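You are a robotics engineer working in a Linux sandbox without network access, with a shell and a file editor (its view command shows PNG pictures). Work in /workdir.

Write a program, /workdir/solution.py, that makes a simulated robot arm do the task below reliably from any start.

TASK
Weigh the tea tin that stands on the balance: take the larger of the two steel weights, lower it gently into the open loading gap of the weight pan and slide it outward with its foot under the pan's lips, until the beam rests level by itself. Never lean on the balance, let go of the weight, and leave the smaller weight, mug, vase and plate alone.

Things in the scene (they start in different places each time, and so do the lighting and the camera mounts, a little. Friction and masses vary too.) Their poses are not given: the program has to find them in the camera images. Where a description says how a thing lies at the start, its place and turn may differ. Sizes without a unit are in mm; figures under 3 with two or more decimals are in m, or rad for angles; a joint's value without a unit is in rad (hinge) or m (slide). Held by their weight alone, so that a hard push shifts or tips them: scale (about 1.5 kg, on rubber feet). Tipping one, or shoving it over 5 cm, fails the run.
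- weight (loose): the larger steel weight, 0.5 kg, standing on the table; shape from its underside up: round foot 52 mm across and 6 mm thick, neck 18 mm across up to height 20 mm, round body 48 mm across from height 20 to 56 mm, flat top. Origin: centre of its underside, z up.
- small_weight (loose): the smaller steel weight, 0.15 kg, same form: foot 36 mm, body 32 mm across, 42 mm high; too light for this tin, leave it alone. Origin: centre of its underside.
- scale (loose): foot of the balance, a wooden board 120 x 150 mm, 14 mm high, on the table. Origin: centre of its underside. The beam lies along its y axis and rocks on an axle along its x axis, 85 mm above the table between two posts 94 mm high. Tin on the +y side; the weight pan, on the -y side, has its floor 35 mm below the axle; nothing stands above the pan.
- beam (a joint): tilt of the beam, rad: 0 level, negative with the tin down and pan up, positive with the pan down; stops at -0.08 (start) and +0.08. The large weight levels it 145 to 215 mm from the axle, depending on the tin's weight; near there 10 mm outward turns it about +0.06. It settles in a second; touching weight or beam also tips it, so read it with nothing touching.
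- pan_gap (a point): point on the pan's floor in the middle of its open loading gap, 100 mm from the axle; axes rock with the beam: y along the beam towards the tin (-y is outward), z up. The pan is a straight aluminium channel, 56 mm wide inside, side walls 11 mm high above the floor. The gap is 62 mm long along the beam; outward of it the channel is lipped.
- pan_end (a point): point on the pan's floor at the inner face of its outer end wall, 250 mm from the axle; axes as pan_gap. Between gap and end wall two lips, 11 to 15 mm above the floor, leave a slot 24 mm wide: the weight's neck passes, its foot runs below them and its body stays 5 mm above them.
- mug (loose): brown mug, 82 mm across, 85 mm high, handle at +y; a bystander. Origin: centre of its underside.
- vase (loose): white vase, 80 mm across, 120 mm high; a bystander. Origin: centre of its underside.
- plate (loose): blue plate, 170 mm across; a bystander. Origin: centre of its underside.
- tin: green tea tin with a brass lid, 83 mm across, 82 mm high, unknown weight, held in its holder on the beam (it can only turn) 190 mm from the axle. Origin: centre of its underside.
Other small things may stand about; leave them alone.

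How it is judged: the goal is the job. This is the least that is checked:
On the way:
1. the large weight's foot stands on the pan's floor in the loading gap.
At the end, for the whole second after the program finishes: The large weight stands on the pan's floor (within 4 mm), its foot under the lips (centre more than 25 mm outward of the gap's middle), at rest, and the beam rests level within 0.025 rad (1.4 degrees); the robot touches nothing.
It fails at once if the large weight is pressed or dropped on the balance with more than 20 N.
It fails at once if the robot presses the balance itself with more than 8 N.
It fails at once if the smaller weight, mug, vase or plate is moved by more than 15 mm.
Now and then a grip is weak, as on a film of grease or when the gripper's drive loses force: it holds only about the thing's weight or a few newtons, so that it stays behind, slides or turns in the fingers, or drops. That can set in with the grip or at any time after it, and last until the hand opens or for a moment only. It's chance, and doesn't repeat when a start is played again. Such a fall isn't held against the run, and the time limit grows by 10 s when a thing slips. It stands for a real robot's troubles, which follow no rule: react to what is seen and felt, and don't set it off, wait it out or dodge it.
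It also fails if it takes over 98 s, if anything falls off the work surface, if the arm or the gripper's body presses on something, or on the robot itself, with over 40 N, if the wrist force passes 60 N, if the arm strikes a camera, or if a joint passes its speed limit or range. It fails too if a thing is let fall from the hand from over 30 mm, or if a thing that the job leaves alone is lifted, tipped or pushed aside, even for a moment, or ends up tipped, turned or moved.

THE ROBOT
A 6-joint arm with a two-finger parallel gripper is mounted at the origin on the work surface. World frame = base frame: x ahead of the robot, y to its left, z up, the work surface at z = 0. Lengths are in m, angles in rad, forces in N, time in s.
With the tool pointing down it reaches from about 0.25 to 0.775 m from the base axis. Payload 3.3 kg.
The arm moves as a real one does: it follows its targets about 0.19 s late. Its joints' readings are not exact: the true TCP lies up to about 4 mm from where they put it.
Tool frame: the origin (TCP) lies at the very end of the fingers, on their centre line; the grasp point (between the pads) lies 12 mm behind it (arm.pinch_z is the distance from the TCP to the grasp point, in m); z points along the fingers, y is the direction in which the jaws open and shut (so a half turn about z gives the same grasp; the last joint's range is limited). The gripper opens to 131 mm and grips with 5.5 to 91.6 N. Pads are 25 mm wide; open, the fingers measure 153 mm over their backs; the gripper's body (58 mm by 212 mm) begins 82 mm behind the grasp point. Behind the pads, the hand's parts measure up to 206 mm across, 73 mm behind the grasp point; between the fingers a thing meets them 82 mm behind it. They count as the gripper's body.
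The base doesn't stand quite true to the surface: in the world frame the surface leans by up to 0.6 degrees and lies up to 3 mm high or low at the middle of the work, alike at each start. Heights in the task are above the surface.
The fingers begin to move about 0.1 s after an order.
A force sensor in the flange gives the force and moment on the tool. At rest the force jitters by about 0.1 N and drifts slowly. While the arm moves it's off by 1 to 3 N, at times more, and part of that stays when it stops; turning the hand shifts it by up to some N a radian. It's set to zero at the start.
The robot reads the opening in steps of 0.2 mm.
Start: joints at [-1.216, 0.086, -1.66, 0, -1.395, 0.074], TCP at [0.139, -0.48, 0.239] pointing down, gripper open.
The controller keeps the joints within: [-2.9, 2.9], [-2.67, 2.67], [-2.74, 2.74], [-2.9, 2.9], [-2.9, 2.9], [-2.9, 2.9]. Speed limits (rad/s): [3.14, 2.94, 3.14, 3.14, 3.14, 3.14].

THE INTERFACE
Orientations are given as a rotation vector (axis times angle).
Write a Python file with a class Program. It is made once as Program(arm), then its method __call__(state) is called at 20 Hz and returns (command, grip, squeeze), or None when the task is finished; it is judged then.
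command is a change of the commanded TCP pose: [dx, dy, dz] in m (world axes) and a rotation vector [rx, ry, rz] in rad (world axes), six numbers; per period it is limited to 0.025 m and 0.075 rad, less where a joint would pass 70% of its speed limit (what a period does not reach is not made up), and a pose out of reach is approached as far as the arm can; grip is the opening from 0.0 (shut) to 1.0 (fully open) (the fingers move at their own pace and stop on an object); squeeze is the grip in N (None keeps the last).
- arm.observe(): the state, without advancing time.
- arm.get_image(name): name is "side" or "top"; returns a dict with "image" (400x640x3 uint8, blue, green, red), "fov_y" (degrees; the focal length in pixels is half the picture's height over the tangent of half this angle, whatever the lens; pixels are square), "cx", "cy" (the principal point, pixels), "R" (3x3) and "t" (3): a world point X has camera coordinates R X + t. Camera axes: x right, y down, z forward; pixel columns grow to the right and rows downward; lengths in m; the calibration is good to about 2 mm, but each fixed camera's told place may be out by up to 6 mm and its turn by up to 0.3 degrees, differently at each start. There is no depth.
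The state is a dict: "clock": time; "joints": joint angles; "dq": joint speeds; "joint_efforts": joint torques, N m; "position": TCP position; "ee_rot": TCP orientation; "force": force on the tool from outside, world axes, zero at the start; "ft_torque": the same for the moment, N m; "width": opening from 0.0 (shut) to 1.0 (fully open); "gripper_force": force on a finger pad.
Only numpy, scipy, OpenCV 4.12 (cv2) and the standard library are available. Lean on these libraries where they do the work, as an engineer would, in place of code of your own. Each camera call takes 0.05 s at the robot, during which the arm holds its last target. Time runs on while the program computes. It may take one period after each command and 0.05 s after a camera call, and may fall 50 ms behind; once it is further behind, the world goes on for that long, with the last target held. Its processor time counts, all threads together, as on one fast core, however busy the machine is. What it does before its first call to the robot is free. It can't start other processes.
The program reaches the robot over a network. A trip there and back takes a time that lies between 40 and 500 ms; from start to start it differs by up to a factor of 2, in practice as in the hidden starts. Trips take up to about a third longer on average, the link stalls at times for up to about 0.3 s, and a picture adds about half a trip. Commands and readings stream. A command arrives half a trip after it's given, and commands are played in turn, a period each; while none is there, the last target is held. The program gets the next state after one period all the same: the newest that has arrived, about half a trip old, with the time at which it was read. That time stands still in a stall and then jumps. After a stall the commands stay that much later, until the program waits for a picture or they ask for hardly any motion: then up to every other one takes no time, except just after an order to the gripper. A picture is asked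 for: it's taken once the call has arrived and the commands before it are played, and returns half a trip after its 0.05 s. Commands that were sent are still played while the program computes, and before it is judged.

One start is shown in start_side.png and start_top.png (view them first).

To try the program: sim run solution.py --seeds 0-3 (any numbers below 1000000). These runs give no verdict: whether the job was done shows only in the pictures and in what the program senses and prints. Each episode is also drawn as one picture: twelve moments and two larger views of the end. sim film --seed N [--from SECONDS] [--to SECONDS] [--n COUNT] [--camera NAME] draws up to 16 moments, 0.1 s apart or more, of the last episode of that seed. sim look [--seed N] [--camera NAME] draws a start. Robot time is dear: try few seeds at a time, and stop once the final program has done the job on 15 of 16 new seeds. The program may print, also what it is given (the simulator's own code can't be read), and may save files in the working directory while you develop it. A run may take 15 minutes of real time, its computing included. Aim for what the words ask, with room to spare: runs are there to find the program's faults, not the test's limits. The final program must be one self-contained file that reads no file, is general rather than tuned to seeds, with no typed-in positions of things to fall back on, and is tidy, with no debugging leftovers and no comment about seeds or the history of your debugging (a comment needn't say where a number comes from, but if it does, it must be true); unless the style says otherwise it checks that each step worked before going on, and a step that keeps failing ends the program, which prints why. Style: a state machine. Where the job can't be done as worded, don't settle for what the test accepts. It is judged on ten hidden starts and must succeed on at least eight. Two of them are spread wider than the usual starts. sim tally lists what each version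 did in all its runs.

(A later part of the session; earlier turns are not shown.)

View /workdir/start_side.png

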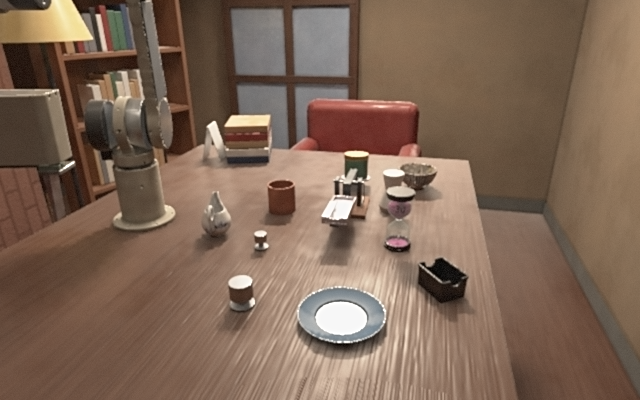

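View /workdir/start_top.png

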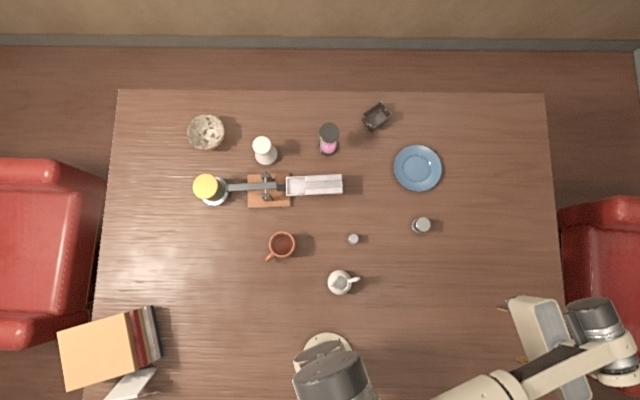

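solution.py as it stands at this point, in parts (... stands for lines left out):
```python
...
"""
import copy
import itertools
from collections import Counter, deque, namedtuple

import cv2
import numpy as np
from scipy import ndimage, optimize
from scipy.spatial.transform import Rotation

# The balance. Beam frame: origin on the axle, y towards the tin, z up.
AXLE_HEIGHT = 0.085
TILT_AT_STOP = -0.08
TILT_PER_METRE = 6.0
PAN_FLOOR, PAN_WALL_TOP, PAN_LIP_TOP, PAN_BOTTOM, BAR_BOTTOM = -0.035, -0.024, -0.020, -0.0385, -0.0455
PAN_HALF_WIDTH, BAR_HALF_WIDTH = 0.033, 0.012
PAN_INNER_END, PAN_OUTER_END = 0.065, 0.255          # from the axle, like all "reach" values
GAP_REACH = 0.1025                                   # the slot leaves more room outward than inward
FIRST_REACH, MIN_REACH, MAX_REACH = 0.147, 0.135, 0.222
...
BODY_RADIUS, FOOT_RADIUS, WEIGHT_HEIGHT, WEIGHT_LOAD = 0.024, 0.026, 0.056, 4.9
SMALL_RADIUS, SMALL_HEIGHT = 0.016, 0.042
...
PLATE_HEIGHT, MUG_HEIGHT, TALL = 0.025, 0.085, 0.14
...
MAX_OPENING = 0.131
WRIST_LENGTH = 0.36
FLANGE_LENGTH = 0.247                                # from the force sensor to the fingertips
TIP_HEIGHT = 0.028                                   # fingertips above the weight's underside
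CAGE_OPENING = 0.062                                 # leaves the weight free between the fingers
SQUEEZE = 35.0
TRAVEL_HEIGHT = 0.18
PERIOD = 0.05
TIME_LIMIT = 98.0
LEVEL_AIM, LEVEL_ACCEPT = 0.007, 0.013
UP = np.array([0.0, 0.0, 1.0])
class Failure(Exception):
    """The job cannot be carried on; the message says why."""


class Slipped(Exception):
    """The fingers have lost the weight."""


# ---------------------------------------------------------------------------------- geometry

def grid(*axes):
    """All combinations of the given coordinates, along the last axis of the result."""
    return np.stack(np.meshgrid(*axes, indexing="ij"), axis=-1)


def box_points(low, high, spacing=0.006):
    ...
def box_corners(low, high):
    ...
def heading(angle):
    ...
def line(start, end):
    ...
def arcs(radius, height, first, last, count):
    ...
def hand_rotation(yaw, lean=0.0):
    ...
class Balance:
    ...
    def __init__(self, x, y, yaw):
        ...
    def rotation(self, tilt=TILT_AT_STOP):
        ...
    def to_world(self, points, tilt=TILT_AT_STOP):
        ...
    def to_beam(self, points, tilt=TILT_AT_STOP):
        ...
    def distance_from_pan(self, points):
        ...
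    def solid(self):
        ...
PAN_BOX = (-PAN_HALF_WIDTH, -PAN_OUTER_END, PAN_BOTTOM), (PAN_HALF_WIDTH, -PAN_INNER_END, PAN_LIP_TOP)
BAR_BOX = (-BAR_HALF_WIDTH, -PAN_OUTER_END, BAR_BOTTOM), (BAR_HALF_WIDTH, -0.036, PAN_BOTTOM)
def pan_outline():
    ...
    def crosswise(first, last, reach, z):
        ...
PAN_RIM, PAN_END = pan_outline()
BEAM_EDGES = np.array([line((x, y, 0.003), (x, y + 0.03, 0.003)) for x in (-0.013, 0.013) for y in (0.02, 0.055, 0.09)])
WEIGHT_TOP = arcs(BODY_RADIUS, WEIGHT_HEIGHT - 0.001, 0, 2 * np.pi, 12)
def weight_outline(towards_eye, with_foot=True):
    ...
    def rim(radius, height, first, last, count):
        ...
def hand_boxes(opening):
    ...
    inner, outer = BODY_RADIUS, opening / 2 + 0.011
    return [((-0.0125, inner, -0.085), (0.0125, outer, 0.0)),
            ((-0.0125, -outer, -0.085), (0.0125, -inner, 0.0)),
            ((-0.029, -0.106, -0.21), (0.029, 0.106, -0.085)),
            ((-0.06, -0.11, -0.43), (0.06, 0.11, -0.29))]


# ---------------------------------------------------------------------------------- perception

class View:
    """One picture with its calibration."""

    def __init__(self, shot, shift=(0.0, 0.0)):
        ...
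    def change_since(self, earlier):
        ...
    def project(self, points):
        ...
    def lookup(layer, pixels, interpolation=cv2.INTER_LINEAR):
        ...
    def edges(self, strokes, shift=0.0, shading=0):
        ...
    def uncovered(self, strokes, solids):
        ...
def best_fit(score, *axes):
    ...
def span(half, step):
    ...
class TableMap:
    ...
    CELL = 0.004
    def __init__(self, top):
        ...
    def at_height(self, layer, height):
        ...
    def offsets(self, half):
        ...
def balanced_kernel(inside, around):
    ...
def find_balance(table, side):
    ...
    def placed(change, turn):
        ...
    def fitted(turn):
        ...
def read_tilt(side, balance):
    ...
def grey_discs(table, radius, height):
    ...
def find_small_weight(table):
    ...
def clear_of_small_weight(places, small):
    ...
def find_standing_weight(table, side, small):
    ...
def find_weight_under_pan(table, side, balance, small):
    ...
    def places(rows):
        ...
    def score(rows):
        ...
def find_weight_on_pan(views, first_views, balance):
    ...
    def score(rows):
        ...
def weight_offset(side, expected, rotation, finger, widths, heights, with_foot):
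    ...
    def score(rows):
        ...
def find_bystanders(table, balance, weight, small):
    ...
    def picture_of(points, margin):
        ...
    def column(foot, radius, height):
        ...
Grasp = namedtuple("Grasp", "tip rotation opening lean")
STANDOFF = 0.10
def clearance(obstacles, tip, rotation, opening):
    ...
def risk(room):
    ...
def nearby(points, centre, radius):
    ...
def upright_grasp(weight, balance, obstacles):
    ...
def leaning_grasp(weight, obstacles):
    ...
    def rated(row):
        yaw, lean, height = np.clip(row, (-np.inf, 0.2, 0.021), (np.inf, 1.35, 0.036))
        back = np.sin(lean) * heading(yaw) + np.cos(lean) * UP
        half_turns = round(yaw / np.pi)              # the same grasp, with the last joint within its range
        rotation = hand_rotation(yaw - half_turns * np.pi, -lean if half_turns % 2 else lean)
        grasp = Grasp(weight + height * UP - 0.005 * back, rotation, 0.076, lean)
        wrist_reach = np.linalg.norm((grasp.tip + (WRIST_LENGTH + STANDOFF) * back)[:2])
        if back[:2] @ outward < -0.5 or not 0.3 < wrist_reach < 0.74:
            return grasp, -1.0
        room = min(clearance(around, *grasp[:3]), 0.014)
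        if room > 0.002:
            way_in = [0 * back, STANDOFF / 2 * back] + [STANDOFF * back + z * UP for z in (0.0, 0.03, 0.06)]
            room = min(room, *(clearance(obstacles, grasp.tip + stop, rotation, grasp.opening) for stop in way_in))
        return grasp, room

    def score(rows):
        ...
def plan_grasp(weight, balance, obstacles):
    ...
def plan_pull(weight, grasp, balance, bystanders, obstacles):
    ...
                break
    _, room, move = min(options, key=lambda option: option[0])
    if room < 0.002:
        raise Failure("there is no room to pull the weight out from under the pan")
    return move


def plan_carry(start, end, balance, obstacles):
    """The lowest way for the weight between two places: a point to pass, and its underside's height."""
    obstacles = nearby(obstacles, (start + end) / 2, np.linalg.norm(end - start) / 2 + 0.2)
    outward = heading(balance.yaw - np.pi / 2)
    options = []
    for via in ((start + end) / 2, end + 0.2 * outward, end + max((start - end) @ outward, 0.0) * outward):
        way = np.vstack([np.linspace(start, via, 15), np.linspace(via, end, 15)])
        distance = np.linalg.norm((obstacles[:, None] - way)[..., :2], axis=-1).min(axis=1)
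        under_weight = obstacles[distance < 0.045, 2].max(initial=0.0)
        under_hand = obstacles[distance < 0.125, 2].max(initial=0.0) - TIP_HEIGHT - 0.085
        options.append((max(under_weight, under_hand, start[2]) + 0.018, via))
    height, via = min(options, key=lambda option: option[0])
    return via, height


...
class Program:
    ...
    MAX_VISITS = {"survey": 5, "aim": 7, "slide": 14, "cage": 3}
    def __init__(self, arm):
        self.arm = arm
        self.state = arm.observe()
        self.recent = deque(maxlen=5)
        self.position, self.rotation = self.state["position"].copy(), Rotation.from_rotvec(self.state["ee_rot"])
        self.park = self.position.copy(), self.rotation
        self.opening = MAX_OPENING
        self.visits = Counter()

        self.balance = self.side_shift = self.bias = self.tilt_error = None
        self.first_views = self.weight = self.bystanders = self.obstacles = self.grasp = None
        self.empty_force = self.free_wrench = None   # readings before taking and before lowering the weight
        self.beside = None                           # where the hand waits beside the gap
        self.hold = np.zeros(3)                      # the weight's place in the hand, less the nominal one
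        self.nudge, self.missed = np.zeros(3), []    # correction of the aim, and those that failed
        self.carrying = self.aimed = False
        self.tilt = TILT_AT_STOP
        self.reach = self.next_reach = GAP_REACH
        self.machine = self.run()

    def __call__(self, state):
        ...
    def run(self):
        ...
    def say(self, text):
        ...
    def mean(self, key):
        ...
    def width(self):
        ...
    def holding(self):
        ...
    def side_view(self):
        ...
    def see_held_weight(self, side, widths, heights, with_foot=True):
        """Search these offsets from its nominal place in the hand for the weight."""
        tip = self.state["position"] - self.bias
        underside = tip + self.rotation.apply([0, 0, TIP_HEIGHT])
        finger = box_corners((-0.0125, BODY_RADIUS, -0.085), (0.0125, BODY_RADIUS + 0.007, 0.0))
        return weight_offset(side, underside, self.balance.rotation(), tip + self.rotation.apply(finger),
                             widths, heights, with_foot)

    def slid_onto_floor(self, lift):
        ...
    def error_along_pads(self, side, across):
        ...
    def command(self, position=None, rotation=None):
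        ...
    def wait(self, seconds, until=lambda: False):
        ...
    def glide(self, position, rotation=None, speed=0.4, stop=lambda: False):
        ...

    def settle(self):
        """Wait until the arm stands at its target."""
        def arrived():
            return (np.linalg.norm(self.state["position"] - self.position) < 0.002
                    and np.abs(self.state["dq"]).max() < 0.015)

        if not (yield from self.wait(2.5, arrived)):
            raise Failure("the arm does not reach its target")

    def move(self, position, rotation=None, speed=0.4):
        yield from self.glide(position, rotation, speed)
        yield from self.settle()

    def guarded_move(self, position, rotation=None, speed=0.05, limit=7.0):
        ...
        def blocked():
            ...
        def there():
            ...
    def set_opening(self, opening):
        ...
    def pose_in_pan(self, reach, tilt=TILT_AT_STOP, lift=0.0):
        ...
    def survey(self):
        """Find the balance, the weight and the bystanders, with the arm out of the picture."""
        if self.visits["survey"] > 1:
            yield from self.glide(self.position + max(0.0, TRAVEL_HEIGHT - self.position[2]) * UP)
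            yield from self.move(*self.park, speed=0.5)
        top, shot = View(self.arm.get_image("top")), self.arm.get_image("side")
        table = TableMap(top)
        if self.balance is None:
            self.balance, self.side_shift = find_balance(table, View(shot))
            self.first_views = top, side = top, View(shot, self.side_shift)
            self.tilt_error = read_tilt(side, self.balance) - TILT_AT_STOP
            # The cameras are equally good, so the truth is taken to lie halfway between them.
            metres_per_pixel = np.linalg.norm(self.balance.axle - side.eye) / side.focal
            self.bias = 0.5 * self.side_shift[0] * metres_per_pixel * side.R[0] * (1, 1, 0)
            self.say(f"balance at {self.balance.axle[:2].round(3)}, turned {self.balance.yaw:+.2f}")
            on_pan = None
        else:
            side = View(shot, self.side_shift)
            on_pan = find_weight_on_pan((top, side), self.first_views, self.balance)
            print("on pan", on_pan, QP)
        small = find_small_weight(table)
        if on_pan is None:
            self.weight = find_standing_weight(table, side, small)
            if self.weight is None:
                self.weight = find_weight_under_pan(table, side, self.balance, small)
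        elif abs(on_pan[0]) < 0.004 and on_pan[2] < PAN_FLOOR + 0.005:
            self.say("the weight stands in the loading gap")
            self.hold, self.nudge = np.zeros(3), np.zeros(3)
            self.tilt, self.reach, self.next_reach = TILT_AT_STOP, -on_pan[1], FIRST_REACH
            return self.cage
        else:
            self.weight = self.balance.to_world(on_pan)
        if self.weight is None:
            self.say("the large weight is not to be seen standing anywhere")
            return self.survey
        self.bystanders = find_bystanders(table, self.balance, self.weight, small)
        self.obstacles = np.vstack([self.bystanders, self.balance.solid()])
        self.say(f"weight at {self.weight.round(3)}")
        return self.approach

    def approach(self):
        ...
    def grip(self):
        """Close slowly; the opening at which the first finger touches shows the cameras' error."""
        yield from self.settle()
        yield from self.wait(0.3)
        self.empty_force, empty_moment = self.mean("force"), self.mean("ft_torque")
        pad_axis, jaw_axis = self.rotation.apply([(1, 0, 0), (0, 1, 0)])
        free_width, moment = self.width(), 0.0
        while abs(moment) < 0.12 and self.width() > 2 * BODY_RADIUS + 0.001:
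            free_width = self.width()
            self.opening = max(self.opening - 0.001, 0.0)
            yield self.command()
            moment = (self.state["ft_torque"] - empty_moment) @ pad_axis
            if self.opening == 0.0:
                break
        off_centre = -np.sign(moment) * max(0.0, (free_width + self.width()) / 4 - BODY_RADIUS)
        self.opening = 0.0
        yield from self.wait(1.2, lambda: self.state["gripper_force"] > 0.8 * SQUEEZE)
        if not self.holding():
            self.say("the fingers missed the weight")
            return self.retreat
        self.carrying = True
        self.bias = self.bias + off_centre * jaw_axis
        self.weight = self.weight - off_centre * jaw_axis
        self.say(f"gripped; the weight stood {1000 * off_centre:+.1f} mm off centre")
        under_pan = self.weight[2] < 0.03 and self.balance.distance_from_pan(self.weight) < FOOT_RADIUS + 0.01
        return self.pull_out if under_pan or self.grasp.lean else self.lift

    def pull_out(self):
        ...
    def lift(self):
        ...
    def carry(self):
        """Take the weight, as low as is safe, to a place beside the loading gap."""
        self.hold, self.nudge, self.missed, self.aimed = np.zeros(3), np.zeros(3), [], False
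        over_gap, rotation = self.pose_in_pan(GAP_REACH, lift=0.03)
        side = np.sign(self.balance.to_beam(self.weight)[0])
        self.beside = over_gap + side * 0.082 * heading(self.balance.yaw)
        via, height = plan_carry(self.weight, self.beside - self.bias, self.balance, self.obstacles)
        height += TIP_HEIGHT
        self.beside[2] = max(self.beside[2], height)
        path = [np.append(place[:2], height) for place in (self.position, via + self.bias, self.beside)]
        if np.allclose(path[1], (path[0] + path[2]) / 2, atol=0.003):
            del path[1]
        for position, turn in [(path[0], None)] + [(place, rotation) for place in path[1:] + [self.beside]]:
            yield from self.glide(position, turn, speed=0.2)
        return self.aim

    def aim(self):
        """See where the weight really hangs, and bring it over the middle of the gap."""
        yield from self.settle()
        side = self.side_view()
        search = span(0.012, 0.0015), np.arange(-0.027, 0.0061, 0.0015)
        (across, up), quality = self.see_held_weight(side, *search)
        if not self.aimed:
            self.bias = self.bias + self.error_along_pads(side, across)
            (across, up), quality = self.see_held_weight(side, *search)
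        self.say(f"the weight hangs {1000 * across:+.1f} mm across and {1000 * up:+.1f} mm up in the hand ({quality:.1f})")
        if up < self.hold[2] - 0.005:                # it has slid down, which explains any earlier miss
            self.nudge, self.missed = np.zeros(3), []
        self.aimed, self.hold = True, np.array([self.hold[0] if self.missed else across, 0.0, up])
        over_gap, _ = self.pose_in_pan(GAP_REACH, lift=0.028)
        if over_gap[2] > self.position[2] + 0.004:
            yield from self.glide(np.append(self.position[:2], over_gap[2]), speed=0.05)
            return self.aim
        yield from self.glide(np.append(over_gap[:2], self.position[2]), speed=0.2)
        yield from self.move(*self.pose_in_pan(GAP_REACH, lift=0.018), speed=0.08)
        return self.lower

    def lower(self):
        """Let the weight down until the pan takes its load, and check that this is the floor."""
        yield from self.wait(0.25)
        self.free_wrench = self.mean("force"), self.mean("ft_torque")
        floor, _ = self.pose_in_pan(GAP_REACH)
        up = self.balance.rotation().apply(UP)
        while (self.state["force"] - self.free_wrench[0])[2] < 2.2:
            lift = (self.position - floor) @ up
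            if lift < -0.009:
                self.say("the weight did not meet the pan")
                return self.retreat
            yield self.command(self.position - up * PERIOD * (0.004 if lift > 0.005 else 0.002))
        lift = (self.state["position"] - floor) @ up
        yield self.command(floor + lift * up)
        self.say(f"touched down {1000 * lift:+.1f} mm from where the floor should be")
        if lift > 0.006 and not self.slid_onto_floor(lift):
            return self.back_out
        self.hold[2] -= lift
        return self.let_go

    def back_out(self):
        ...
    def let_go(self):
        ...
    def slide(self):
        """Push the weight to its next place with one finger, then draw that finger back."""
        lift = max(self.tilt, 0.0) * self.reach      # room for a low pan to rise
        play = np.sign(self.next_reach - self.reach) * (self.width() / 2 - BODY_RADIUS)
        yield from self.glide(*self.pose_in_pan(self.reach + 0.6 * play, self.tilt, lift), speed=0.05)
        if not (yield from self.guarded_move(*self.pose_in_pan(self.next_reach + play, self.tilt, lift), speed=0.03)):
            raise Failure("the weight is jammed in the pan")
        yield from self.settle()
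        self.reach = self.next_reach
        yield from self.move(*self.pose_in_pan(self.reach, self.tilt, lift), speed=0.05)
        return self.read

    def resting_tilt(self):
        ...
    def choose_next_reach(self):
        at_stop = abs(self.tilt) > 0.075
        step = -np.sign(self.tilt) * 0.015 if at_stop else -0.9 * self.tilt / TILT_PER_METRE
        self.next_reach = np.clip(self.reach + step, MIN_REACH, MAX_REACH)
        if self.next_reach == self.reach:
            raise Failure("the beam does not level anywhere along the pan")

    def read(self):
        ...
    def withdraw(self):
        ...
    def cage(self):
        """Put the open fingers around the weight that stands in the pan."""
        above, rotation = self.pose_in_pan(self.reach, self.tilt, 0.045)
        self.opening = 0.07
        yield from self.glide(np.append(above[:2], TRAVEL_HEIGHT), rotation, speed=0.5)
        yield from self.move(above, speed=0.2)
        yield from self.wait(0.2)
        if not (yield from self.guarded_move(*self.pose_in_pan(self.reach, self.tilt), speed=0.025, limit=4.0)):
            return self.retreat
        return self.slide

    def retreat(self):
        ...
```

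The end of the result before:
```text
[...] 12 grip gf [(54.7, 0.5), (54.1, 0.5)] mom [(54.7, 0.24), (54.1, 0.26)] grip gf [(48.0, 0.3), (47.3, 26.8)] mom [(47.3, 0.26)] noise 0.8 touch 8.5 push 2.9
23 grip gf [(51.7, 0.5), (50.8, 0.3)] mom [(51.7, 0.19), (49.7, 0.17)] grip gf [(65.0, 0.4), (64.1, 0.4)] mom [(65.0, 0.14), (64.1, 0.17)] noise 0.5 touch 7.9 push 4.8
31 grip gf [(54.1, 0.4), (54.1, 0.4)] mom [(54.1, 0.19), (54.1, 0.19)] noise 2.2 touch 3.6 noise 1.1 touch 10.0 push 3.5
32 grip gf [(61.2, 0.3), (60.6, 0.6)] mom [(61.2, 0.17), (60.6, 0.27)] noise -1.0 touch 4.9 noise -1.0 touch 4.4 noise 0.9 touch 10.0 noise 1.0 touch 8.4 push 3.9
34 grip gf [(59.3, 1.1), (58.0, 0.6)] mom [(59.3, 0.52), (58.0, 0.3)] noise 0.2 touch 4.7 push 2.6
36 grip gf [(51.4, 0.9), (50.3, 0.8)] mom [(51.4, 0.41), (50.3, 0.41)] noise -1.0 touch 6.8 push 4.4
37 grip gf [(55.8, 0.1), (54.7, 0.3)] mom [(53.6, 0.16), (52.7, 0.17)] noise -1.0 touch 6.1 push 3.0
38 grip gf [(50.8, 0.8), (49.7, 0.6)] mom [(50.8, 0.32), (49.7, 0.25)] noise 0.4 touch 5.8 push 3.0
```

```bash
cd /workdir; python3 - <<'E'
import re
s=open('solution.py').read()
def between(a,b,new):
    global s
    i=s.index(a); j=s.index(b,i); s=s[:i]+new+s[j:]
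def rep(a,b):
    global s
    assert s.count(a)==1,(a,s.count(a)); s=s.replace(a,b)
s=re.sub(r'(?m)^ *global Q.*\n','',s); s=s.replace("\nQB=[]\n","\n").replace("\nQW=[]\n","\n")
s=re.sub(r'(?m)^ *(print\("on pan"|print\("floor/rim"|self.say\(f"miss ).*\n','',s)
rep("weight + height * UP - 0.005 * back","weight + height * UP - 0.007 * back")
between("def plan_carry(","# -----------------------------------------------------------------",'''def plan_carry(start, balance, obstacles):
    """The lowest way for the weight to a place beside the gap, with clear table below if possible.

    Returns the points to pass and the height of the weight's underside.
    """
    obstacles = obstacles[np.linalg.norm((obstacles - start)[:, :2], axis=1) < 0.75]
    outward, side = heading(balance.yaw - np.pi / 2), np.sign(balance.to_beam(start)[0])
    options = []
    for reach in (0.112, 0.135, 0.16):
        end = balance.to_world([side * 0.082, -reach, -AXLE_HEIGHT], 0.0)
        below = np.linalg.norm((obstacles - end)[:, :2], axis=1).min()
        for stops in ([end], [end + 0.19 * outward, end]):
            way = np.vstack([np.linspace(a, b, 20) for a, b in zip([start] + stops, stops)])
            distance = spatial.cKDTree(way[:, :2]).query(obstacles[:, :2], distance_upper_bound=0.125)[0]
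            under_weight = obstacles[distance < 0.043, 2].max(initial=0.0)
            under_hand = obstacles[distance < 0.125, 2].max(initial=0.0) - TIP_HEIGHT - 0.085
            height = max(under_weight, under_hand, start[2]) + 0.018
            options.append((height + 0.4 * reach + 0.02 * len(stops) + 0.04 * (below < 0.036), stops, height))
    return min(options, key=lambda option: option[0])[1:]


''')
rep("    obstacles = obstacles[np.linalg.norm((obstacles - start)[:, :2], axis=1) < 0.75]\n","")
rep("import ndimage, optimize","import ndimage, optimize, spatial")
between("        over_gap, rotation = self.pose_in_pan(GAP_REACH, lift=0.03)\n        side =","        return self.aim",'''        stops, height = plan_carry(self.weight, self.balance, self.obstacles)
        height += TIP_HEIGHT
        yield from self.glide(np.append(self.position[:2], max(height, self.position[2])), speed=0.2)
        for stop in stops:
            yield from self.glide(stop + self.bias + height * UP, hand_rotation(self.balance.yaw), speed=0.25)
        over_gap, _ = self.pose_in_pan(GAP_REACH, lift=0.031)
        self.beside = np.append(self.position[:2], max(height, over_gap[2]))
        yield from self.glide(self.beside, speed=0.2)
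''')
rep('''        return weight_offset(side, underside, self.balance.rotation(), tip + self.rotation.apply(finger),
                             widths, heights, with_foot)''','''        upright = self.rotation * hand_rotation(0.0).inv()
        return weight_offset(side, underside, upright, tip + self.rotation.apply(finger), widths, heights, with_foot)''')
rep('''        over_gap, _ = self.pose_in_pan(GAP_REACH, lift=0.028)
''','''        over_gap, rotation = self.pose_in_pan(GAP_REACH, lift=0.028)
''')
rep("yield from self.glide(np.append(over_gap[:2], self.position[2]), speed=0.2)","yield from self.glide(np.append(over_gap[:2], self.position[2]), rotation, speed=0.2)")
rep("up in the hand ({quality:.1f})\")","up in the hand\")")
s=s.replace("(across, up), quality = self.see","(across, up), _ = self.see")
rep("(0.004 if lift > 0.005 else 0.002)","(0.004 if lift > 0.0045 else 0.0013)")
rep("[2] < 2.2:","[2] < 2.0:")
between("        self.empty_force, empty_moment","        self.opening = 0.0\n        yield from self.wait(1.2",'''        self.empty_force, empty_moment = self.mean("force"), self.mean("ft_torque")
        pad_axis, jaw_axis = self.rotation.apply([(1, 0, 0), (0, 1, 0)])
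        free_width, pushes = self.width(), []
        while self.opening > 0 and len(pushes) < 3 and self.width() > 2 * BODY_RADIUS:
            self.opening = max(self.opening - 0.001, 0.0)
            yield self.command()
            if self.state["gripper_force"] > 0.1:
                pushes.append((self.state["ft_torque"] - empty_moment) @ pad_axis)
            else:
                free_width, pushes = self.width(), []
        off_centre = -np.sign(sum(pushes)) * max(0.0, free_width / 2 - BODY_RADIUS)
''')
between("        if not (yield from self.guarded_move(*self.pose_in_pan(self.next_reach","        yield from self.move(*self.pose_in_pan(self.reach, self.tilt, lift)",'''        start = self.position
        if (yield from self.guarded_move(*self.pose_in_pan(self.next_reach + play, self.tilt, lift), speed=0.03, limit=9.0)):
            yield from self.settle()
            self.reach = self.next_reach
        else:
            self.jams += 1
            if self.jams > 2:
                raise Failure("the weight is jammed in the pan")
            self.say("the weight resists the push")
            self.reach += np.sign(play) * max(0.0, np.linalg.norm(self.state["position"] - start) - 0.4 * abs(play))
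''')
rep("        self.carrying = self.aimed = False\n","        self.carrying = self.aimed = False\n        self.jams = 0\n")
rep("-0.9 * self.tilt","-0.95 * self.tilt")
rep("""        if not (yield from self.wait(2.5, arrived)):
""","""        yield from self.wait(2.5, arrived)
        if np.linalg.norm(self.state["position"] - self.position) > 0.005:
""")
rep("""            self.say("the large weight is not to be seen standing anywhere")
            return self.survey
""","""            raise Failure("the large weight is not to be seen standing anywhere; it may have toppled")
""")
open('solution.py','w').write(s)
E
cat -n solution.py
```

```text
     1	"""Weigh the tea tin: put the large weight into the pan and slide it until the beam rests level.
     2	
     3	The top camera finds the balance, the weight and whatever is in the way. The side camera, aligned
     4	to the top one on the pan, lines the held weight up with the loading gap and reads the beam's tilt.
     5	Once the weight stands in the gap the hand lets go and pushes it along with one finger, so that
     6	the balance carries nothing but the weight. The tilt is read with both fingers clear.
     7	
     8	Units are m, rad, N and s. "Seen" positions are in the top camera's idea of the world; adding
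     9	Program.bias turns them into the arm's.
    10	"""
    11	import copy
    12	import itertools
    13	from collections import Counter, deque, namedtuple
    14	
    15	import cv2
    16	import numpy as np
    17	from scipy import ndimage, optimize, spatial
    18	from scipy.spatial.transform import Rotation
    19	
    20	# The balance. Beam frame: origin on the axle, y towards the tin, z up.
    21	AXLE_HEIGHT = 0.085
    22	TILT_AT_STOP = -0.08
    23	TILT_PER_METRE = 6.0
    24	PAN_FLOOR, PAN_WALL_TOP, PAN_LIP_TOP, PAN_BOTTOM, BAR_BOTTOM = -0.035, -0.024, -0.020, -0.0385, -0.0455
    25	PAN_HALF_WIDTH, BAR_HALF_WIDTH = 0.033, 0.012
    26	PAN_INNER_END, PAN_OUTER_END = 0.065, 0.255          # from the axle, like all "reach" values
    27	GAP_REACH = 0.1025                                   # the slot leaves more room outward than inward
    28	FIRST_REACH, MIN_REACH, MAX_REACH = 0.147, 0.135, 0.222
    29	
    30	# The weights.
    31	BODY_RADIUS, FOOT_RADIUS, WEIGHT_HEIGHT, WEIGHT_LOAD = 0.024, 0.026, 0.056, 4.9
    32	SMALL_RADIUS, SMALL_HEIGHT = 0.016, 0.042
    33	
    34	# Heights of the bystanders; anything not recognised is taken to be tall.
    35	PLATE_HEIGHT, MUG_HEIGHT, TALL = 0.025, 0.085, 0.14
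    36	
    37	# The hand.
    38	MAX_OPENING = 0.131
    39	WRIST_LENGTH = 0.36
    40	FLANGE_LENGTH = 0.247                                # from the force sensor to the fingertips
    41	TIP_HEIGHT = 0.028                                   # fingertips above the weight's underside
    42	CAGE_OPENING = 0.062                                 # leaves the weight free between the fingers
    43	SQUEEZE = 35.0
    44	TRAVEL_HEIGHT = 0.18
    45	
    46	PERIOD = 0.05
    47	TIME_LIMIT = 98.0
    48	LEVEL_AIM, LEVEL_ACCEPT = 0.007, 0.013
    49	UP = np.array([0.0, 0.0, 1.0])
    50	
    51	
    52	class Failure(Exception):
    53	    """The job cannot be carried on; the message says why."""
    54	
    55	
    56	class Slipped(Exception):
    57	    """The fingers have lost the weight."""
    58	
    59	
    60	# ---------------------------------------------------------------------------------- geometry
    61	
    62	def grid(*axes):
    63	    """All combinations of the given coordinates, along the last axis of the result."""
    64	    return np.stack(np.meshgrid(*axes, indexing="ij"), axis=-1)
    65	
    66	
    67	def box_points(low, high, spacing=0.006):
    68	    """Points that fill a box, its faces included."""
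    69	    axes = [np.linspace(a, b, int((b - a) / spacing) + 2) for a, b in zip(low, high)]
    70	    return grid(*axes).reshape(-1, 3)
    71	
    72	
    73	def box_corners(low, high):
    74	    return grid(*zip(low, high)).reshape(-1, 3)
    75	
    76	
    77	def heading(angle):
    78	    return np.array([np.cos(angle), np.sin(angle), 0.0])
    79	
    80	
    81	def line(start, end):
    82	    return np.linspace(start, end, 5)
    83	
    84	
    85	def arcs(radius, height, first, last, count):
    86	    """A level arc about the z axis, cut into short strokes."""
    87	    ends = np.linspace(first, last, count + 1)
    88	    angle = np.linspace(ends[:-1], ends[1:], 5, axis=1)
    89	    return np.stack([radius * np.cos(angle), radius * np.sin(angle), np.full_like(angle, height)], -1)
    90	
    91	
    92	def hand_rotation(yaw, lean=0.0):
    93	    """Hand pointing down, its x axis at `yaw`, its wrist leaning towards that side by `lean`."""
    94	    return Rotation.from_euler("ZYX", [yaw, lean, np.pi])
    95	
    96	
    97	class Balance:
    98	    """Where the balance stands, and the conversions between the beam's frame and the world."""
    99	
   100	    def __init__(self, x, y, yaw):
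   101	        self.axle = np.array([x, y, AXLE_HEIGHT])
   102	        self.yaw = yaw
   103	
   104	    def rotation(self, tilt=TILT_AT_STOP):
   105	        return Rotation.from_euler("ZX", [self.yaw, tilt])
   106	
   107	    def to_world(self, points, tilt=TILT_AT_STOP):
   108	        return np.asarray(points) @ self.rotation(tilt).as_matrix().T + self.axle
   109	
   110	    def to_beam(self, points, tilt=TILT_AT_STOP):
   111	        return (points - self.axle) @ self.rotation(tilt).as_matrix()
   112	
   113	    def distance_from_pan(self, points):
   114	        """Level distance to the pan's outline; zero under or over it."""
   115	        local = self.to_beam(points, 0.0)
   116	        across = np.abs(local[..., 0]) - PAN_HALF_WIDTH
   117	        along = np.maximum(-local[..., 1] - PAN_OUTER_END, local[..., 1] + PAN_INNER_END)
   118	        return np.hypot(np.maximum(across, 0), np.maximum(along, 0))
   119	
   120	    def solid(self):
   121	        """Points that fill the balance."""
   122	        beam = [box_points(*PAN_BOX), box_points(*BAR_BOX),
   123	                box_points((-0.012, -0.036, -0.04), (0.012, 0.14, 0.02), 0.01),
   124	                box_points((-0.05, 0.14, -0.04), (0.05, 0.24, 0.06), 0.015)]
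   125	        foot = [box_points((-0.06, -0.075, -0.075), (0.06, 0.075, -0.071), 0.01),
   126	                box_points((-0.046, -0.012, -0.071), (0.046, 0.012, 0.01), 0.01)]
   127	        return np.vstack([self.to_world(np.vstack(beam)), self.to_world(np.vstack(foot), 0.0)])
   128	
   129	
   130	PAN_BOX = (-PAN_HALF_WIDTH, -PAN_OUTER_END, PAN_BOTTOM), (PAN_HALF_WIDTH, -PAN_INNER_END, PAN_LIP_TOP)
   131	BAR_BOX = (-BAR_HALF_WIDTH, -PAN_OUTER_END, BAR_BOTTOM), (BAR_HALF_WIDTH, -0.036, PAN_BOTTOM)
   132	
   133	
   134	def pan_outline():
   135	    """The pan's edges as strokes: its rim seen from above, and the lower edges of its end.
   136	
   137	    The bright top spills over its edges in the pictures, so the rim is drawn a little large.
   138	    """
   139	    def crosswise(first, last, reach, z):
   140	        return line((first, -reach, z), (last, -reach, z))
   141	
   142	    spill = 0.0012
   143	    rim, end = [], []
   144	    for side in (-1, 1):
   145	        x = side * (PAN_HALF_WIDTH + spill / 2)
   146	        rim.append(line((x, -0.070, PAN_WALL_TOP), (x, -0.125, PAN_WALL_TOP)))
   147	        rim += [line((x, -reach, PAN_LIP_TOP), (x, -reach - 0.034, PAN_LIP_TOP)) for reach in (0.136, 0.176, 0.216)]
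   148	        rim.append(crosswise(side * 0.003, side * 0.029, PAN_INNER_END, PAN_WALL_TOP + spill))
   149	        rim.append(crosswise(side * 0.014, side * 0.030, PAN_OUTER_END, PAN_LIP_TOP - spill))
   150	        end.append(crosswise(side * 0.014, side * 0.030, PAN_OUTER_END, PAN_BOTTOM))
   151	    end += [crosswise(-0.009, 0.009, PAN_OUTER_END, z) for z in (PAN_WALL_TOP - spill, PAN_BOTTOM, BAR_BOTTOM)]
   152	    return np.array(rim), np.array(end)
   153	
   154	
   155	PAN_RIM, PAN_END = pan_outline()
   156	BEAM_EDGES = np.array([line((x, y, 0.003), (x, y + 0.03, 0.003)) for x in (-0.013, 0.013) for y in (0.02, 0.055, 0.09)])
   157	WEIGHT_TOP = arcs(BODY_RADIUS, WEIGHT_HEIGHT - 0.001, 0, 2 * np.pi, 12)
   158	
   159	
   160	def weight_outline(towards_eye, with_foot=True):
   161	    """The standing weight's edges about its underside's centre, as seen obliquely, and their shading.
   162	
   163	    Level faces mirror the lights and flanks the table. The shading of a stroke is +1 where the
   164	    picture is brighter above it, -1 where it is brighter below, and 0 where that depends on the ground.
   165	    """
   166	    front = np.arctan2(towards_eye[1], towards_eye[0])
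   167	
   168	    def rim(radius, height, first, last, count):
   169	        return arcs(radius, height, front + np.radians(first), front + np.radians(last), count)
   170	
   171	    flanks = [line(flank + z * UP, flank + (z + 0.012) * UP) for z in (0.024, 0.039)
   172	              for flank in (BODY_RADIUS * heading(front - np.pi / 2), BODY_RADIUS * heading(front + np.pi / 2))]
   173	    parts = [(rim(BODY_RADIUS, WEIGHT_HEIGHT - 0.001, -90, 90, 8), 1), (rim(BODY_RADIUS, WEIGHT_HEIGHT, 90, 270, 8), 0),
   174	             (flanks, 0), (rim(BODY_RADIUS, 0.0205, -80, 80, 8), -1)]
   175	    if with_foot:
   176	        parts += [(rim(FOOT_RADIUS, 0.0055, -72, 72, 6), 1), (rim(FOOT_RADIUS, 0.0, -72, 72, 6), 0),
   177	                  (rim(FOOT_RADIUS, 0.0055, 72, 126, 2), 0), (rim(FOOT_RADIUS, 0.0055, -126, -72, 2), 0)]
   178	    return (np.concatenate([strokes for strokes, _ in parts]),
   179	            np.concatenate([np.full(len(strokes), shading) for strokes, shading in parts]))
   180	
   181	
   182	def hand_boxes(opening):
   183	    """Corners, in the tool frame, of the room that fingers closing on the weight, body and wrist take."""
   184	    inner, outer = BODY_RADIUS, opening / 2 + 0.011
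   185	    return [((-0.0125, inner, -0.085), (0.0125, outer, 0.0)),
   186	            ((-0.0125, -outer, -0.085), (0.0125, -inner, 0.0)),
   187	            ((-0.029, -0.106, -0.21), (0.029, 0.106, -0.085)),
   188	            ((-0.06, -0.11, -0.43), (0.06, 0.11, -0.29))]
   189	
   190	
   191	# ---------------------------------------------------------------------------------- perception
   192	
   193	class View:
   194	    """One picture with its calibration."""
   195	
   196	    def __init__(self, shot, shift=(0.0, 0.0)):
   197	        self.image = shot["image"].astype(np.float32)
   198	        self.R, self.t = np.asarray(shot["R"]), np.asarray(shot["t"])
   199	        self.eye = -self.R.T @ self.t
   200	        self.focal = len(self.image) / 2 / np.tan(np.radians(shot["fov_y"]) / 2)
   201	        self.centre = np.array([shot["cx"], shot["cy"]]) + shift
   202	        smooth = cv2.GaussianBlur(self.image, (0, 0), 0.75)
   203	        self.gradients = [cv2.Sobel(smooth, -1, dx, 1 - dx, ksize=1, scale=0.5) for dx in (1, 0)]
   204	
   205	    def change_since(self, earlier):
   206	        """A view whose edges are those that came or went since an earlier picture."""
   207	        change = copy.copy(self)
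   208	        change.gradients = [now - then for now, then in zip(self.gradients, earlier.gradients)]
   209	        return change
   210	
   211	    def project(self, points):
   212	        camera = points @ self.R.T + self.t
   213	        return camera[..., :2] / camera[..., 2:] * self.focal + self.centre
   214	
   215	    @staticmethod
   216	    def lookup(layer, pixels, interpolation=cv2.INTER_LINEAR):
   217	        flat = pixels.reshape(len(pixels), -1, 2).astype(np.float32)
   218	        values = cv2.remap(layer, flat, None, interpolation, borderMode=cv2.BORDER_REPLICATE)
   219	        return values.reshape(pixels.shape[:-1] + layer.shape[2:])
   220	
   221	    def edges(self, strokes, shift=0.0, shading=0):
   222	        """Strength of the colour step across each stroke; compressed, so that no stroke rules.
   223	
   224	        A step that goes against the stroke's expected shading counts against it.
   225	        """
   226	        pixels = self.project(strokes) + shift
   227	        tangent = np.gradient(pixels, axis=-2)
   228	        tangent /= np.linalg.norm(tangent, axis=-1, keepdims=True)
   229	        gx, gy = (self.lookup(layer, pixels, cv2.INTER_CUBIC) for layer in self.gradients)
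   230	        step = (gx * tangent[..., 1:] - gy * tangent[..., :1]).mean(axis=-2)
   231	        return np.sqrt(np.linalg.norm(step, axis=-1)) * np.where(shading * step.sum(axis=-1) < 0, -0.5, 1.0)
   232	
   233	    def uncovered(self, strokes, solids):
   234	        """Which strokes lie clear of the pictures of some convex solids, given by their corners."""
   235	        cover = np.zeros(self.image.shape[:2], np.uint8)
   236	        for corners in solids:
   237	            hull = cv2.convexHull(np.round(self.project(corners)).astype(np.int32))
   238	            cv2.fillConvexPoly(cover, hull, 1)
   239	        cover = cv2.dilate(cover, np.ones((3, 3), np.uint8))
   240	        return self.lookup(cover, self.project(strokes), cv2.INTER_NEAREST).max(axis=-1) == 0
   241	
   242	
   243	def best_fit(score, *axes):
   244	    """Maximise `score`, which rates rows of parameters: first on a grid, then between its nodes."""
   245	    nodes = grid(*axes).reshape(-1, len(axes))
   246	    start = nodes[np.argmax(score(nodes))]
   247	    steps = np.array([axis[1] - axis[0] for axis in axes])
   248	    simplex = np.vstack([np.zeros(len(axes)), 0.6 * np.eye(len(axes))])
   249	    result = optimize.minimize(lambda u: -score((start + u * steps)[None])[0], simplex[0], method="Nelder-Mead",
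   250	                               options=dict(initial_simplex=simplex, xatol=0.03, fatol=0.02))
   251	    return start + result.x * steps, -result.fun
   252	
   253	
   254	def span(half, step):
   255	    return np.arange(-half, half + step / 2, step)
   256	
   257	
   258	class TableMap:
   259	    """The top picture's warmth of colour, relative to the wood's, laid out over the work area."""
   260	
   261	    CELL = 0.004
   262	
   263	    def __init__(self, top):
   264	        self.top = top
   265	        self.cells = grid(np.arange(0.16, 0.90, self.CELL), np.arange(-0.56, 0.56, self.CELL), [0.0])[:, :, 0]
   266	        blue, green, red = cv2.split(top.image)
   267	        ratios = (red - blue) / (red + blue + 10), (red - green) / (red + green + 10)
   268	        self.warmth, self.redness = (ratio / np.median(self.at_height(ratio, 0.0)) for ratio in ratios)
   269	        self.grey = np.clip(1 - np.abs(self.warmth - 0.2) / 0.8, 0, 1)
   270	
   271	    def at_height(self, layer, height):
   272	        return self.top.lookup(layer.astype(np.float32), self.top.project(self.cells + height * UP))
   273	
   274	    def offsets(self, half):
   275	        return grid(span(half, self.CELL), span(half, self.CELL))
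   276	
   277	
   278	def balanced_kernel(inside, around):
   279	    return (inside / inside.sum() - around / around.sum()).astype(np.float32)
   280	
   281	
   282	def find_balance(table, side):
   283	    """The balance, and the pixel shift that makes the side camera agree with the top one about it.
   284	
   285	    The grey pan is matched first; then its edges are fitted with the beam at either end.
   286	    """
   287	    grey = table.at_height(table.grey, 0.075)
   288	    middle = (PAN_INNER_END + PAN_OUTER_END) / 2
   289	    half_length = PAN_OUTER_END - middle
   290	    offsets = table.offsets(0.12)
   291	    matches = []
   292	    for yaw in np.radians(np.arange(0, 180, 4)):
   293	        across, along = np.abs(offsets @ heading(yaw)[:2]), np.abs(offsets @ heading(yaw + np.pi / 2)[:2])
< truncated lines 294-749 >
...e is None:
   750	            self.balance, self.side_shift = find_balance(table, View(shot))
   751	            self.first_views = top, side = top, View(shot, self.side_shift)
   752	            self.tilt_error = read_tilt(side, self.balance) - TILT_AT_STOP
   753	            # The cameras are equally good, so the truth is taken to lie halfway between them.
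   754	            metres_per_pixel = np.linalg.norm(self.balance.axle - side.eye) / side.focal
   755	            self.bias = 0.5 * self.side_shift[0] * metres_per_pixel * side.R[0] * (1, 1, 0)
   756	            self.say(f"balance at {self.balance.axle[:2].round(3)}, turned {self.balance.yaw:+.2f}")
   757	            on_pan = None
   758	        else:
   759	            side = View(shot, self.side_shift)
   760	            on_pan = find_weight_on_pan((top, side), self.first_views, self.balance)
   761	        small = find_small_weight(table)
   762	        if on_pan is None:
   763	            self.weight = find_standing_weight(table, side, small)
   764	            if self.weight is None:
   765	                self.weight = find_weight_under_pan(table, side, self.balance, small)
   766	        elif abs(on_pan[0]) < 0.004 and on_pan[2] < PAN_FLOOR + 0.005:
   767	            self.say("the weight stands in the loading gap")
   768	            self.hold, self.nudge = np.zeros(3), np.zeros(3)
   769	            self.tilt, self.reach, self.next_reach = TILT_AT_STOP, -on_pan[1], FIRST_REACH
   770	            return self.cage
   771	        else:
   772	            self.weight = self.balance.to_world(on_pan)
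   773	        if self.weight is None:
   774	            raise Failure("the large weight is not to be seen standing anywhere; it may have toppled")
   775	        self.bystanders = find_bystanders(table, self.balance, self.weight, small)
   776	        self.obstacles = np.vstack([self.bystanders, self.balance.solid()])
   777	        self.say(f"weight at {self.weight.round(3)}")
   778	        return self.approach
   779	
   780	    def approach(self):
   781	        """Bring the open fingers around the weight."""
   782	        self.grasp = grasp = plan_grasp(self.weight, self.balance, self.obstacles)
   783	        tip = grasp.tip + self.bias
   784	        standoff = tip - grasp.rotation.apply([0, 0, STANDOFF if grasp.lean else 0.045])
   785	        self.opening = grasp.opening
   786	        yield from self.glide(np.append(standoff[:2], TRAVEL_HEIGHT), grasp.rotation, speed=0.5)
   787	        yield from self.move(standoff, speed=0.25)
   788	        yield from self.wait(0.2)
   789	        if not (yield from self.guarded_move(tip, speed=0.05)):
   790	            self.say("the fingers met something on their way to the weight")
   791	            return self.retreat
   792	        return self.grip
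   793	
   794	    def grip(self):
   795	        """Close slowly; the opening at which the first finger touches shows the cameras' error."""
   796	        yield from self.settle()
   797	        yield from self.wait(0.3)
   798	        self.empty_force, empty_moment = self.mean("force"), self.mean("ft_torque")
   799	        pad_axis, jaw_axis = self.rotation.apply([(1, 0, 0), (0, 1, 0)])
   800	        free_width, pushes = self.width(), []
   801	        while self.opening > 0 and len(pushes) < 3 and self.width() > 2 * BODY_RADIUS:
   802	            self.opening = max(self.opening - 0.001, 0.0)
   803	            yield self.command()
   804	            if self.state["gripper_force"] > 0.1:
   805	                pushes.append((self.state["ft_torque"] - empty_moment) @ pad_axis)
   806	            else:
   807	                free_width, pushes = self.width(), []
   808	        off_centre = -np.sign(sum(pushes)) * max(0.0, free_width / 2 - BODY_RADIUS)
   809	        self.opening = 0.0
   810	        yield from self.wait(1.2, lambda: self.state["gripper_force"] > 0.8 * SQUEEZE)
   811	        if not self.holding():
   812	            self.say("the fingers missed the weight")
   813	            return self.retreat
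   814	        self.carrying = True
   815	        self.bias = self.bias + off_centre * jaw_axis
   816	        self.weight = self.weight - off_centre * jaw_axis
   817	        self.say(f"gripped; the weight stood {1000 * off_centre:+.1f} mm off centre")
   818	        under_pan = self.weight[2] < 0.03 and self.balance.distance_from_pan(self.weight) < FOOT_RADIUS + 0.01
   819	        return self.pull_out if under_pan or self.grasp.lean else self.lift
   820	
   821	    def pull_out(self):
   822	        """Draw the weight along the table until the pan is no longer over it."""
   823	        move = plan_pull(self.weight, self.grasp, self.balance, self.bystanders, self.obstacles)
   824	        self.say(f"pulling the weight {1000 * np.linalg.norm(move):.0f} mm out from under the pan")
   825	        moved = yield from self.guarded_move(self.position + move, speed=0.06, limit=15.0)
   826	        self.weight = self.weight + move
   827	        return self.lift if moved and not self.grasp.lean else self.retreat
   828	
   829	    def lift(self):
   830	        """Raise the weight a little and feel whether it came along."""
   831	        yield from self.move(self.position + 0.012 * UP, speed=0.06)
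   832	        yield from self.wait(0.25)
   833	        load = (self.empty_force - self.mean("force"))[2]
   834	        if load < 0.65 * WEIGHT_LOAD:
   835	            self.say(f"the weight stayed behind (load {load:.1f} N)")
   836	            return self.retreat
   837	        return self.carry
   838	
   839	    def carry(self):
   840	        """Take the weight, as low as is safe, to a place beside the loading gap."""
   841	        self.hold, self.nudge, self.missed, self.aimed = np.zeros(3), np.zeros(3), [], False
   842	        stops, height = plan_carry(self.weight, self.balance, self.obstacles)
   843	        height += TIP_HEIGHT
   844	        yield from self.glide(np.append(self.position[:2], max(height, self.position[2])), speed=0.2)
   845	        for stop in stops:
   846	            yield from self.glide(stop + self.bias + height * UP, hand_rotation(self.balance.yaw), speed=0.25)
   847	        over_gap, _ = self.pose_in_pan(GAP_REACH, lift=0.031)
   848	        self.beside = np.append(self.position[:2], max(height, over_gap[2]))
   849	        yield from self.glide(self.beside, speed=0.2)
   850	        return self.aim
   851	
   852	    def aim(self):
   853	        """See where the weight really hangs, and bring it over the middle of the gap."""
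   854	        yield from self.settle()
   855	        side = self.side_view()
   856	        search = span(0.012, 0.0015), np.arange(-0.027, 0.0061, 0.0015)
   857	        (across, up), _ = self.see_held_weight(side, *search)
   858	        if not self.aimed:
   859	            self.bias = self.bias + self.error_along_pads(side, across)
   860	            (across, up), _ = self.see_held_weight(side, *search)
   861	        self.say(f"the weight hangs {1000 * across:+.1f} mm across and {1000 * up:+.1f} mm up in the hand")
   862	        if up < self.hold[2] - 0.005:                # it has slid down, which explains any earlier miss
   863	            self.nudge, self.missed = np.zeros(3), []
   864	        self.aimed, self.hold = True, np.array([self.hold[0] if self.missed else across, 0.0, up])
   865	        over_gap, rotation = self.pose_in_pan(GAP_REACH, lift=0.028)
   866	        if over_gap[2] > self.position[2] + 0.004:
   867	            yield from self.glide(np.append(self.position[:2], over_gap[2]), speed=0.05)
   868	            return self.aim
   869	        yield from self.glide(np.append(over_gap[:2], self.position[2]), rotation, speed=0.2)
   870	        yield from self.move(*self.pose_in_pan(GAP_REACH, lift=0.018), speed=0.08)
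   871	        return self.lower
   872	
   873	    def lower(self):
   874	        """Let the weight down until the pan takes its load, and check that this is the floor."""
   875	        yield from self.wait(0.25)
   876	        self.free_wrench = self.mean("force"), self.mean("ft_torque")
   877	        floor, _ = self.pose_in_pan(GAP_REACH)
   878	        up = self.balance.rotation().apply(UP)
   879	        while (self.state["force"] - self.free_wrench[0])[2] < 2.0:
   880	            lift = (self.position - floor) @ up
   881	            if lift < -0.009:
   882	                self.say("the weight did not meet the pan")
   883	                return self.retreat
   884	            yield self.command(self.position - up * PERIOD * (0.004 if lift > 0.0045 else 0.0013))
   885	        lift = (self.state["position"] - floor) @ up
   886	        yield self.command(floor + lift * up)
   887	        self.say(f"touched down {1000 * lift:+.1f} mm from where the floor should be")
   888	        if lift > 0.006 and not self.slid_onto_floor(lift):
   889	            return self.back_out
   890	        self.hold[2] -= lift
   891	        return self.let_go
   892	
   893	    def back_out(self):
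   894	        """The foot met the gap's rim, or slipped: feel on which side, lift it off and aim again."""
   895	        yield from self.wait(0.4)
   896	        to_beam = self.balance.rotation().inv()
   897	        force = to_beam.apply(self.mean("force") - self.free_wrench[0])
   898	        moment = to_beam.apply(self.mean("ft_torque") - self.free_wrench[1])
   899	        lever = FLANGE_LENGTH + TIP_HEIGHT
   900	        across, along = -moment[1] - lever * force[0], moment[0] - lever * force[1]
   901	        step = (np.array([0.0025 * np.sign(across), 0, 0]) if abs(across) > 0.7 * abs(along)
   902	                else np.array([0, 0.004 * np.sign(along), 0]))
   903	        self.missed.append(self.nudge)
   904	        while any(np.allclose(self.nudge, missed) for missed in self.missed):
   905	            self.nudge = self.nudge + step
   906	        yield from self.move(self.position + 0.024 * UP, speed=0.06)
   907	        yield from self.wait(0.25)
   908	        if (self.mean("force") - self.free_wrench[0])[2] > 0.5 * WEIGHT_LOAD:
   909	            self.say("the weight stayed behind on the pan")
   910	            return self.retreat
   911	        yield from self.glide(np.append(self.beside[:2], max(self.beside[2], self.position[2])), speed=0.2)
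   912	        return self.aim
   913	
   914	    def let_go(self):
   915	        """Open the fingers a little, so that the weight stands free between them."""
   916	        yield from self.set_opening(CAGE_OPENING)
   917	        self.hold[2] = max(self.hold[2], -0.003)
   918	        self.tilt, self.reach, self.next_reach = TILT_AT_STOP, GAP_REACH, FIRST_REACH
   919	        yield from self.glide(*self.pose_in_pan(self.reach), speed=0.05)
   920	        return self.slide
   921	
   922	    def slide(self):
   923	        """Push the weight to its next place with one finger, then draw that finger back."""
   924	        lift = max(self.tilt, 0.0) * self.reach      # room for a low pan to rise
   925	        play = np.sign(self.next_reach - self.reach) * (self.width() / 2 - BODY_RADIUS)
   926	        yield from self.glide(*self.pose_in_pan(self.reach + 0.6 * play, self.tilt, lift), speed=0.05)
   927	        start = self.position
   928	        if (yield from self.guarded_move(*self.pose_in_pan(self.next_reach + play, self.tilt, lift), speed=0.03, limit=9.0)):
   929	            yield from self.settle()
   930	            self.reach = self.next_reach
   931	        else:
   932	            self.jams += 1
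   933	            if self.jams > 2:
   934	                raise Failure("the weight is jammed in the pan")
   935	            self.say("the weight resists the push")
   936	            self.reach += np.sign(play) * max(0.0, np.linalg.norm(self.state["position"] - start) - 0.4 * abs(play))
   937	        yield from self.move(*self.pose_in_pan(self.reach, self.tilt, lift), speed=0.05)
   938	        return self.read
   939	
   940	    def resting_tilt(self):
   941	        """Watch the beam until it has stopped swinging."""
   942	        yield from self.wait(0.5)
   943	        last = self.tilt if self.tilt < TILT_AT_STOP + 0.004 else np.inf
   944	        for _ in range(8):
   945	            tilt = read_tilt(self.side_view(), self.balance) - self.tilt_error
   946	            if abs(tilt - last) < 0.003:
   947	                return tilt
   948	            last = tilt
   949	            yield from self.wait(0.2)
   950	        raise Failure("the beam does not come to rest")
   951	
   952	    def choose_next_reach(self):
   953	        at_stop = abs(self.tilt) > 0.075
   954	        step = -np.sign(self.tilt) * 0.015 if at_stop else -0.95 * self.tilt / TILT_PER_METRE
   955	        self.next_reach = np.clip(self.reach + step, MIN_REACH, MAX_REACH)
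   956	        if self.next_reach == self.reach:
   957	            raise Failure("the beam does not level anywhere along the pan")
   958	
   959	    def read(self):
   960	        """Read the free beam and decide on the next push."""
   961	        self.tilt = yield from self.resting_tilt()
   962	        self.say(f"weight at {1000 * self.reach:.1f} mm: tilt {self.tilt:+.3f}")
   963	        if abs(self.tilt) < (LEVEL_AIM if self.state["clock"] < TIME_LIMIT - 15 else LEVEL_ACCEPT):
   964	            return self.withdraw
   965	        self.choose_next_reach()
   966	        return self.slide
   967	
   968	    def withdraw(self):
   969	        """Take the hand away and read the beam once more."""
   970	        yield from self.move(*self.pose_in_pan(self.reach, self.tilt, 0.09), speed=0.12)
   971	        self.tilt = yield from self.resting_tilt()
   972	        if abs(self.tilt) < LEVEL_ACCEPT:
   973	            self.say(f"done: the beam rests at {self.tilt:+.3f} with the weight {1000 * self.reach:.0f} mm from the axle")
   974	            return None
   975	        self.choose_next_reach()
   976	        return self.cage
   977	
   978	    def cage(self):
   979	        """Put the open fingers around the weight that stands in the pan."""
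   980	        above, rotation = self.pose_in_pan(self.reach, self.tilt, 0.045)
   981	        self.opening = 0.07
   982	        yield from self.glide(np.append(above[:2], TRAVEL_HEIGHT), rotation, speed=0.5)
   983	        yield from self.move(above, speed=0.2)
   984	        yield from self.wait(0.2)
   985	        if not (yield from self.guarded_move(*self.pose_in_pan(self.reach, self.tilt), speed=0.025, limit=4.0)):
   986	            return self.retreat
   987	        return self.slide
   988	
   989	    def retreat(self):
   990	        """Open the hand and back it out, to look at the scene afresh."""
   991	        yield from self.set_opening(max(self.opening, CAGE_OPENING))
   992	        yield from self.glide(self.position - self.rotation.apply([0, 0, STANDOFF]), speed=0.15)
   993	        return self.survey
```

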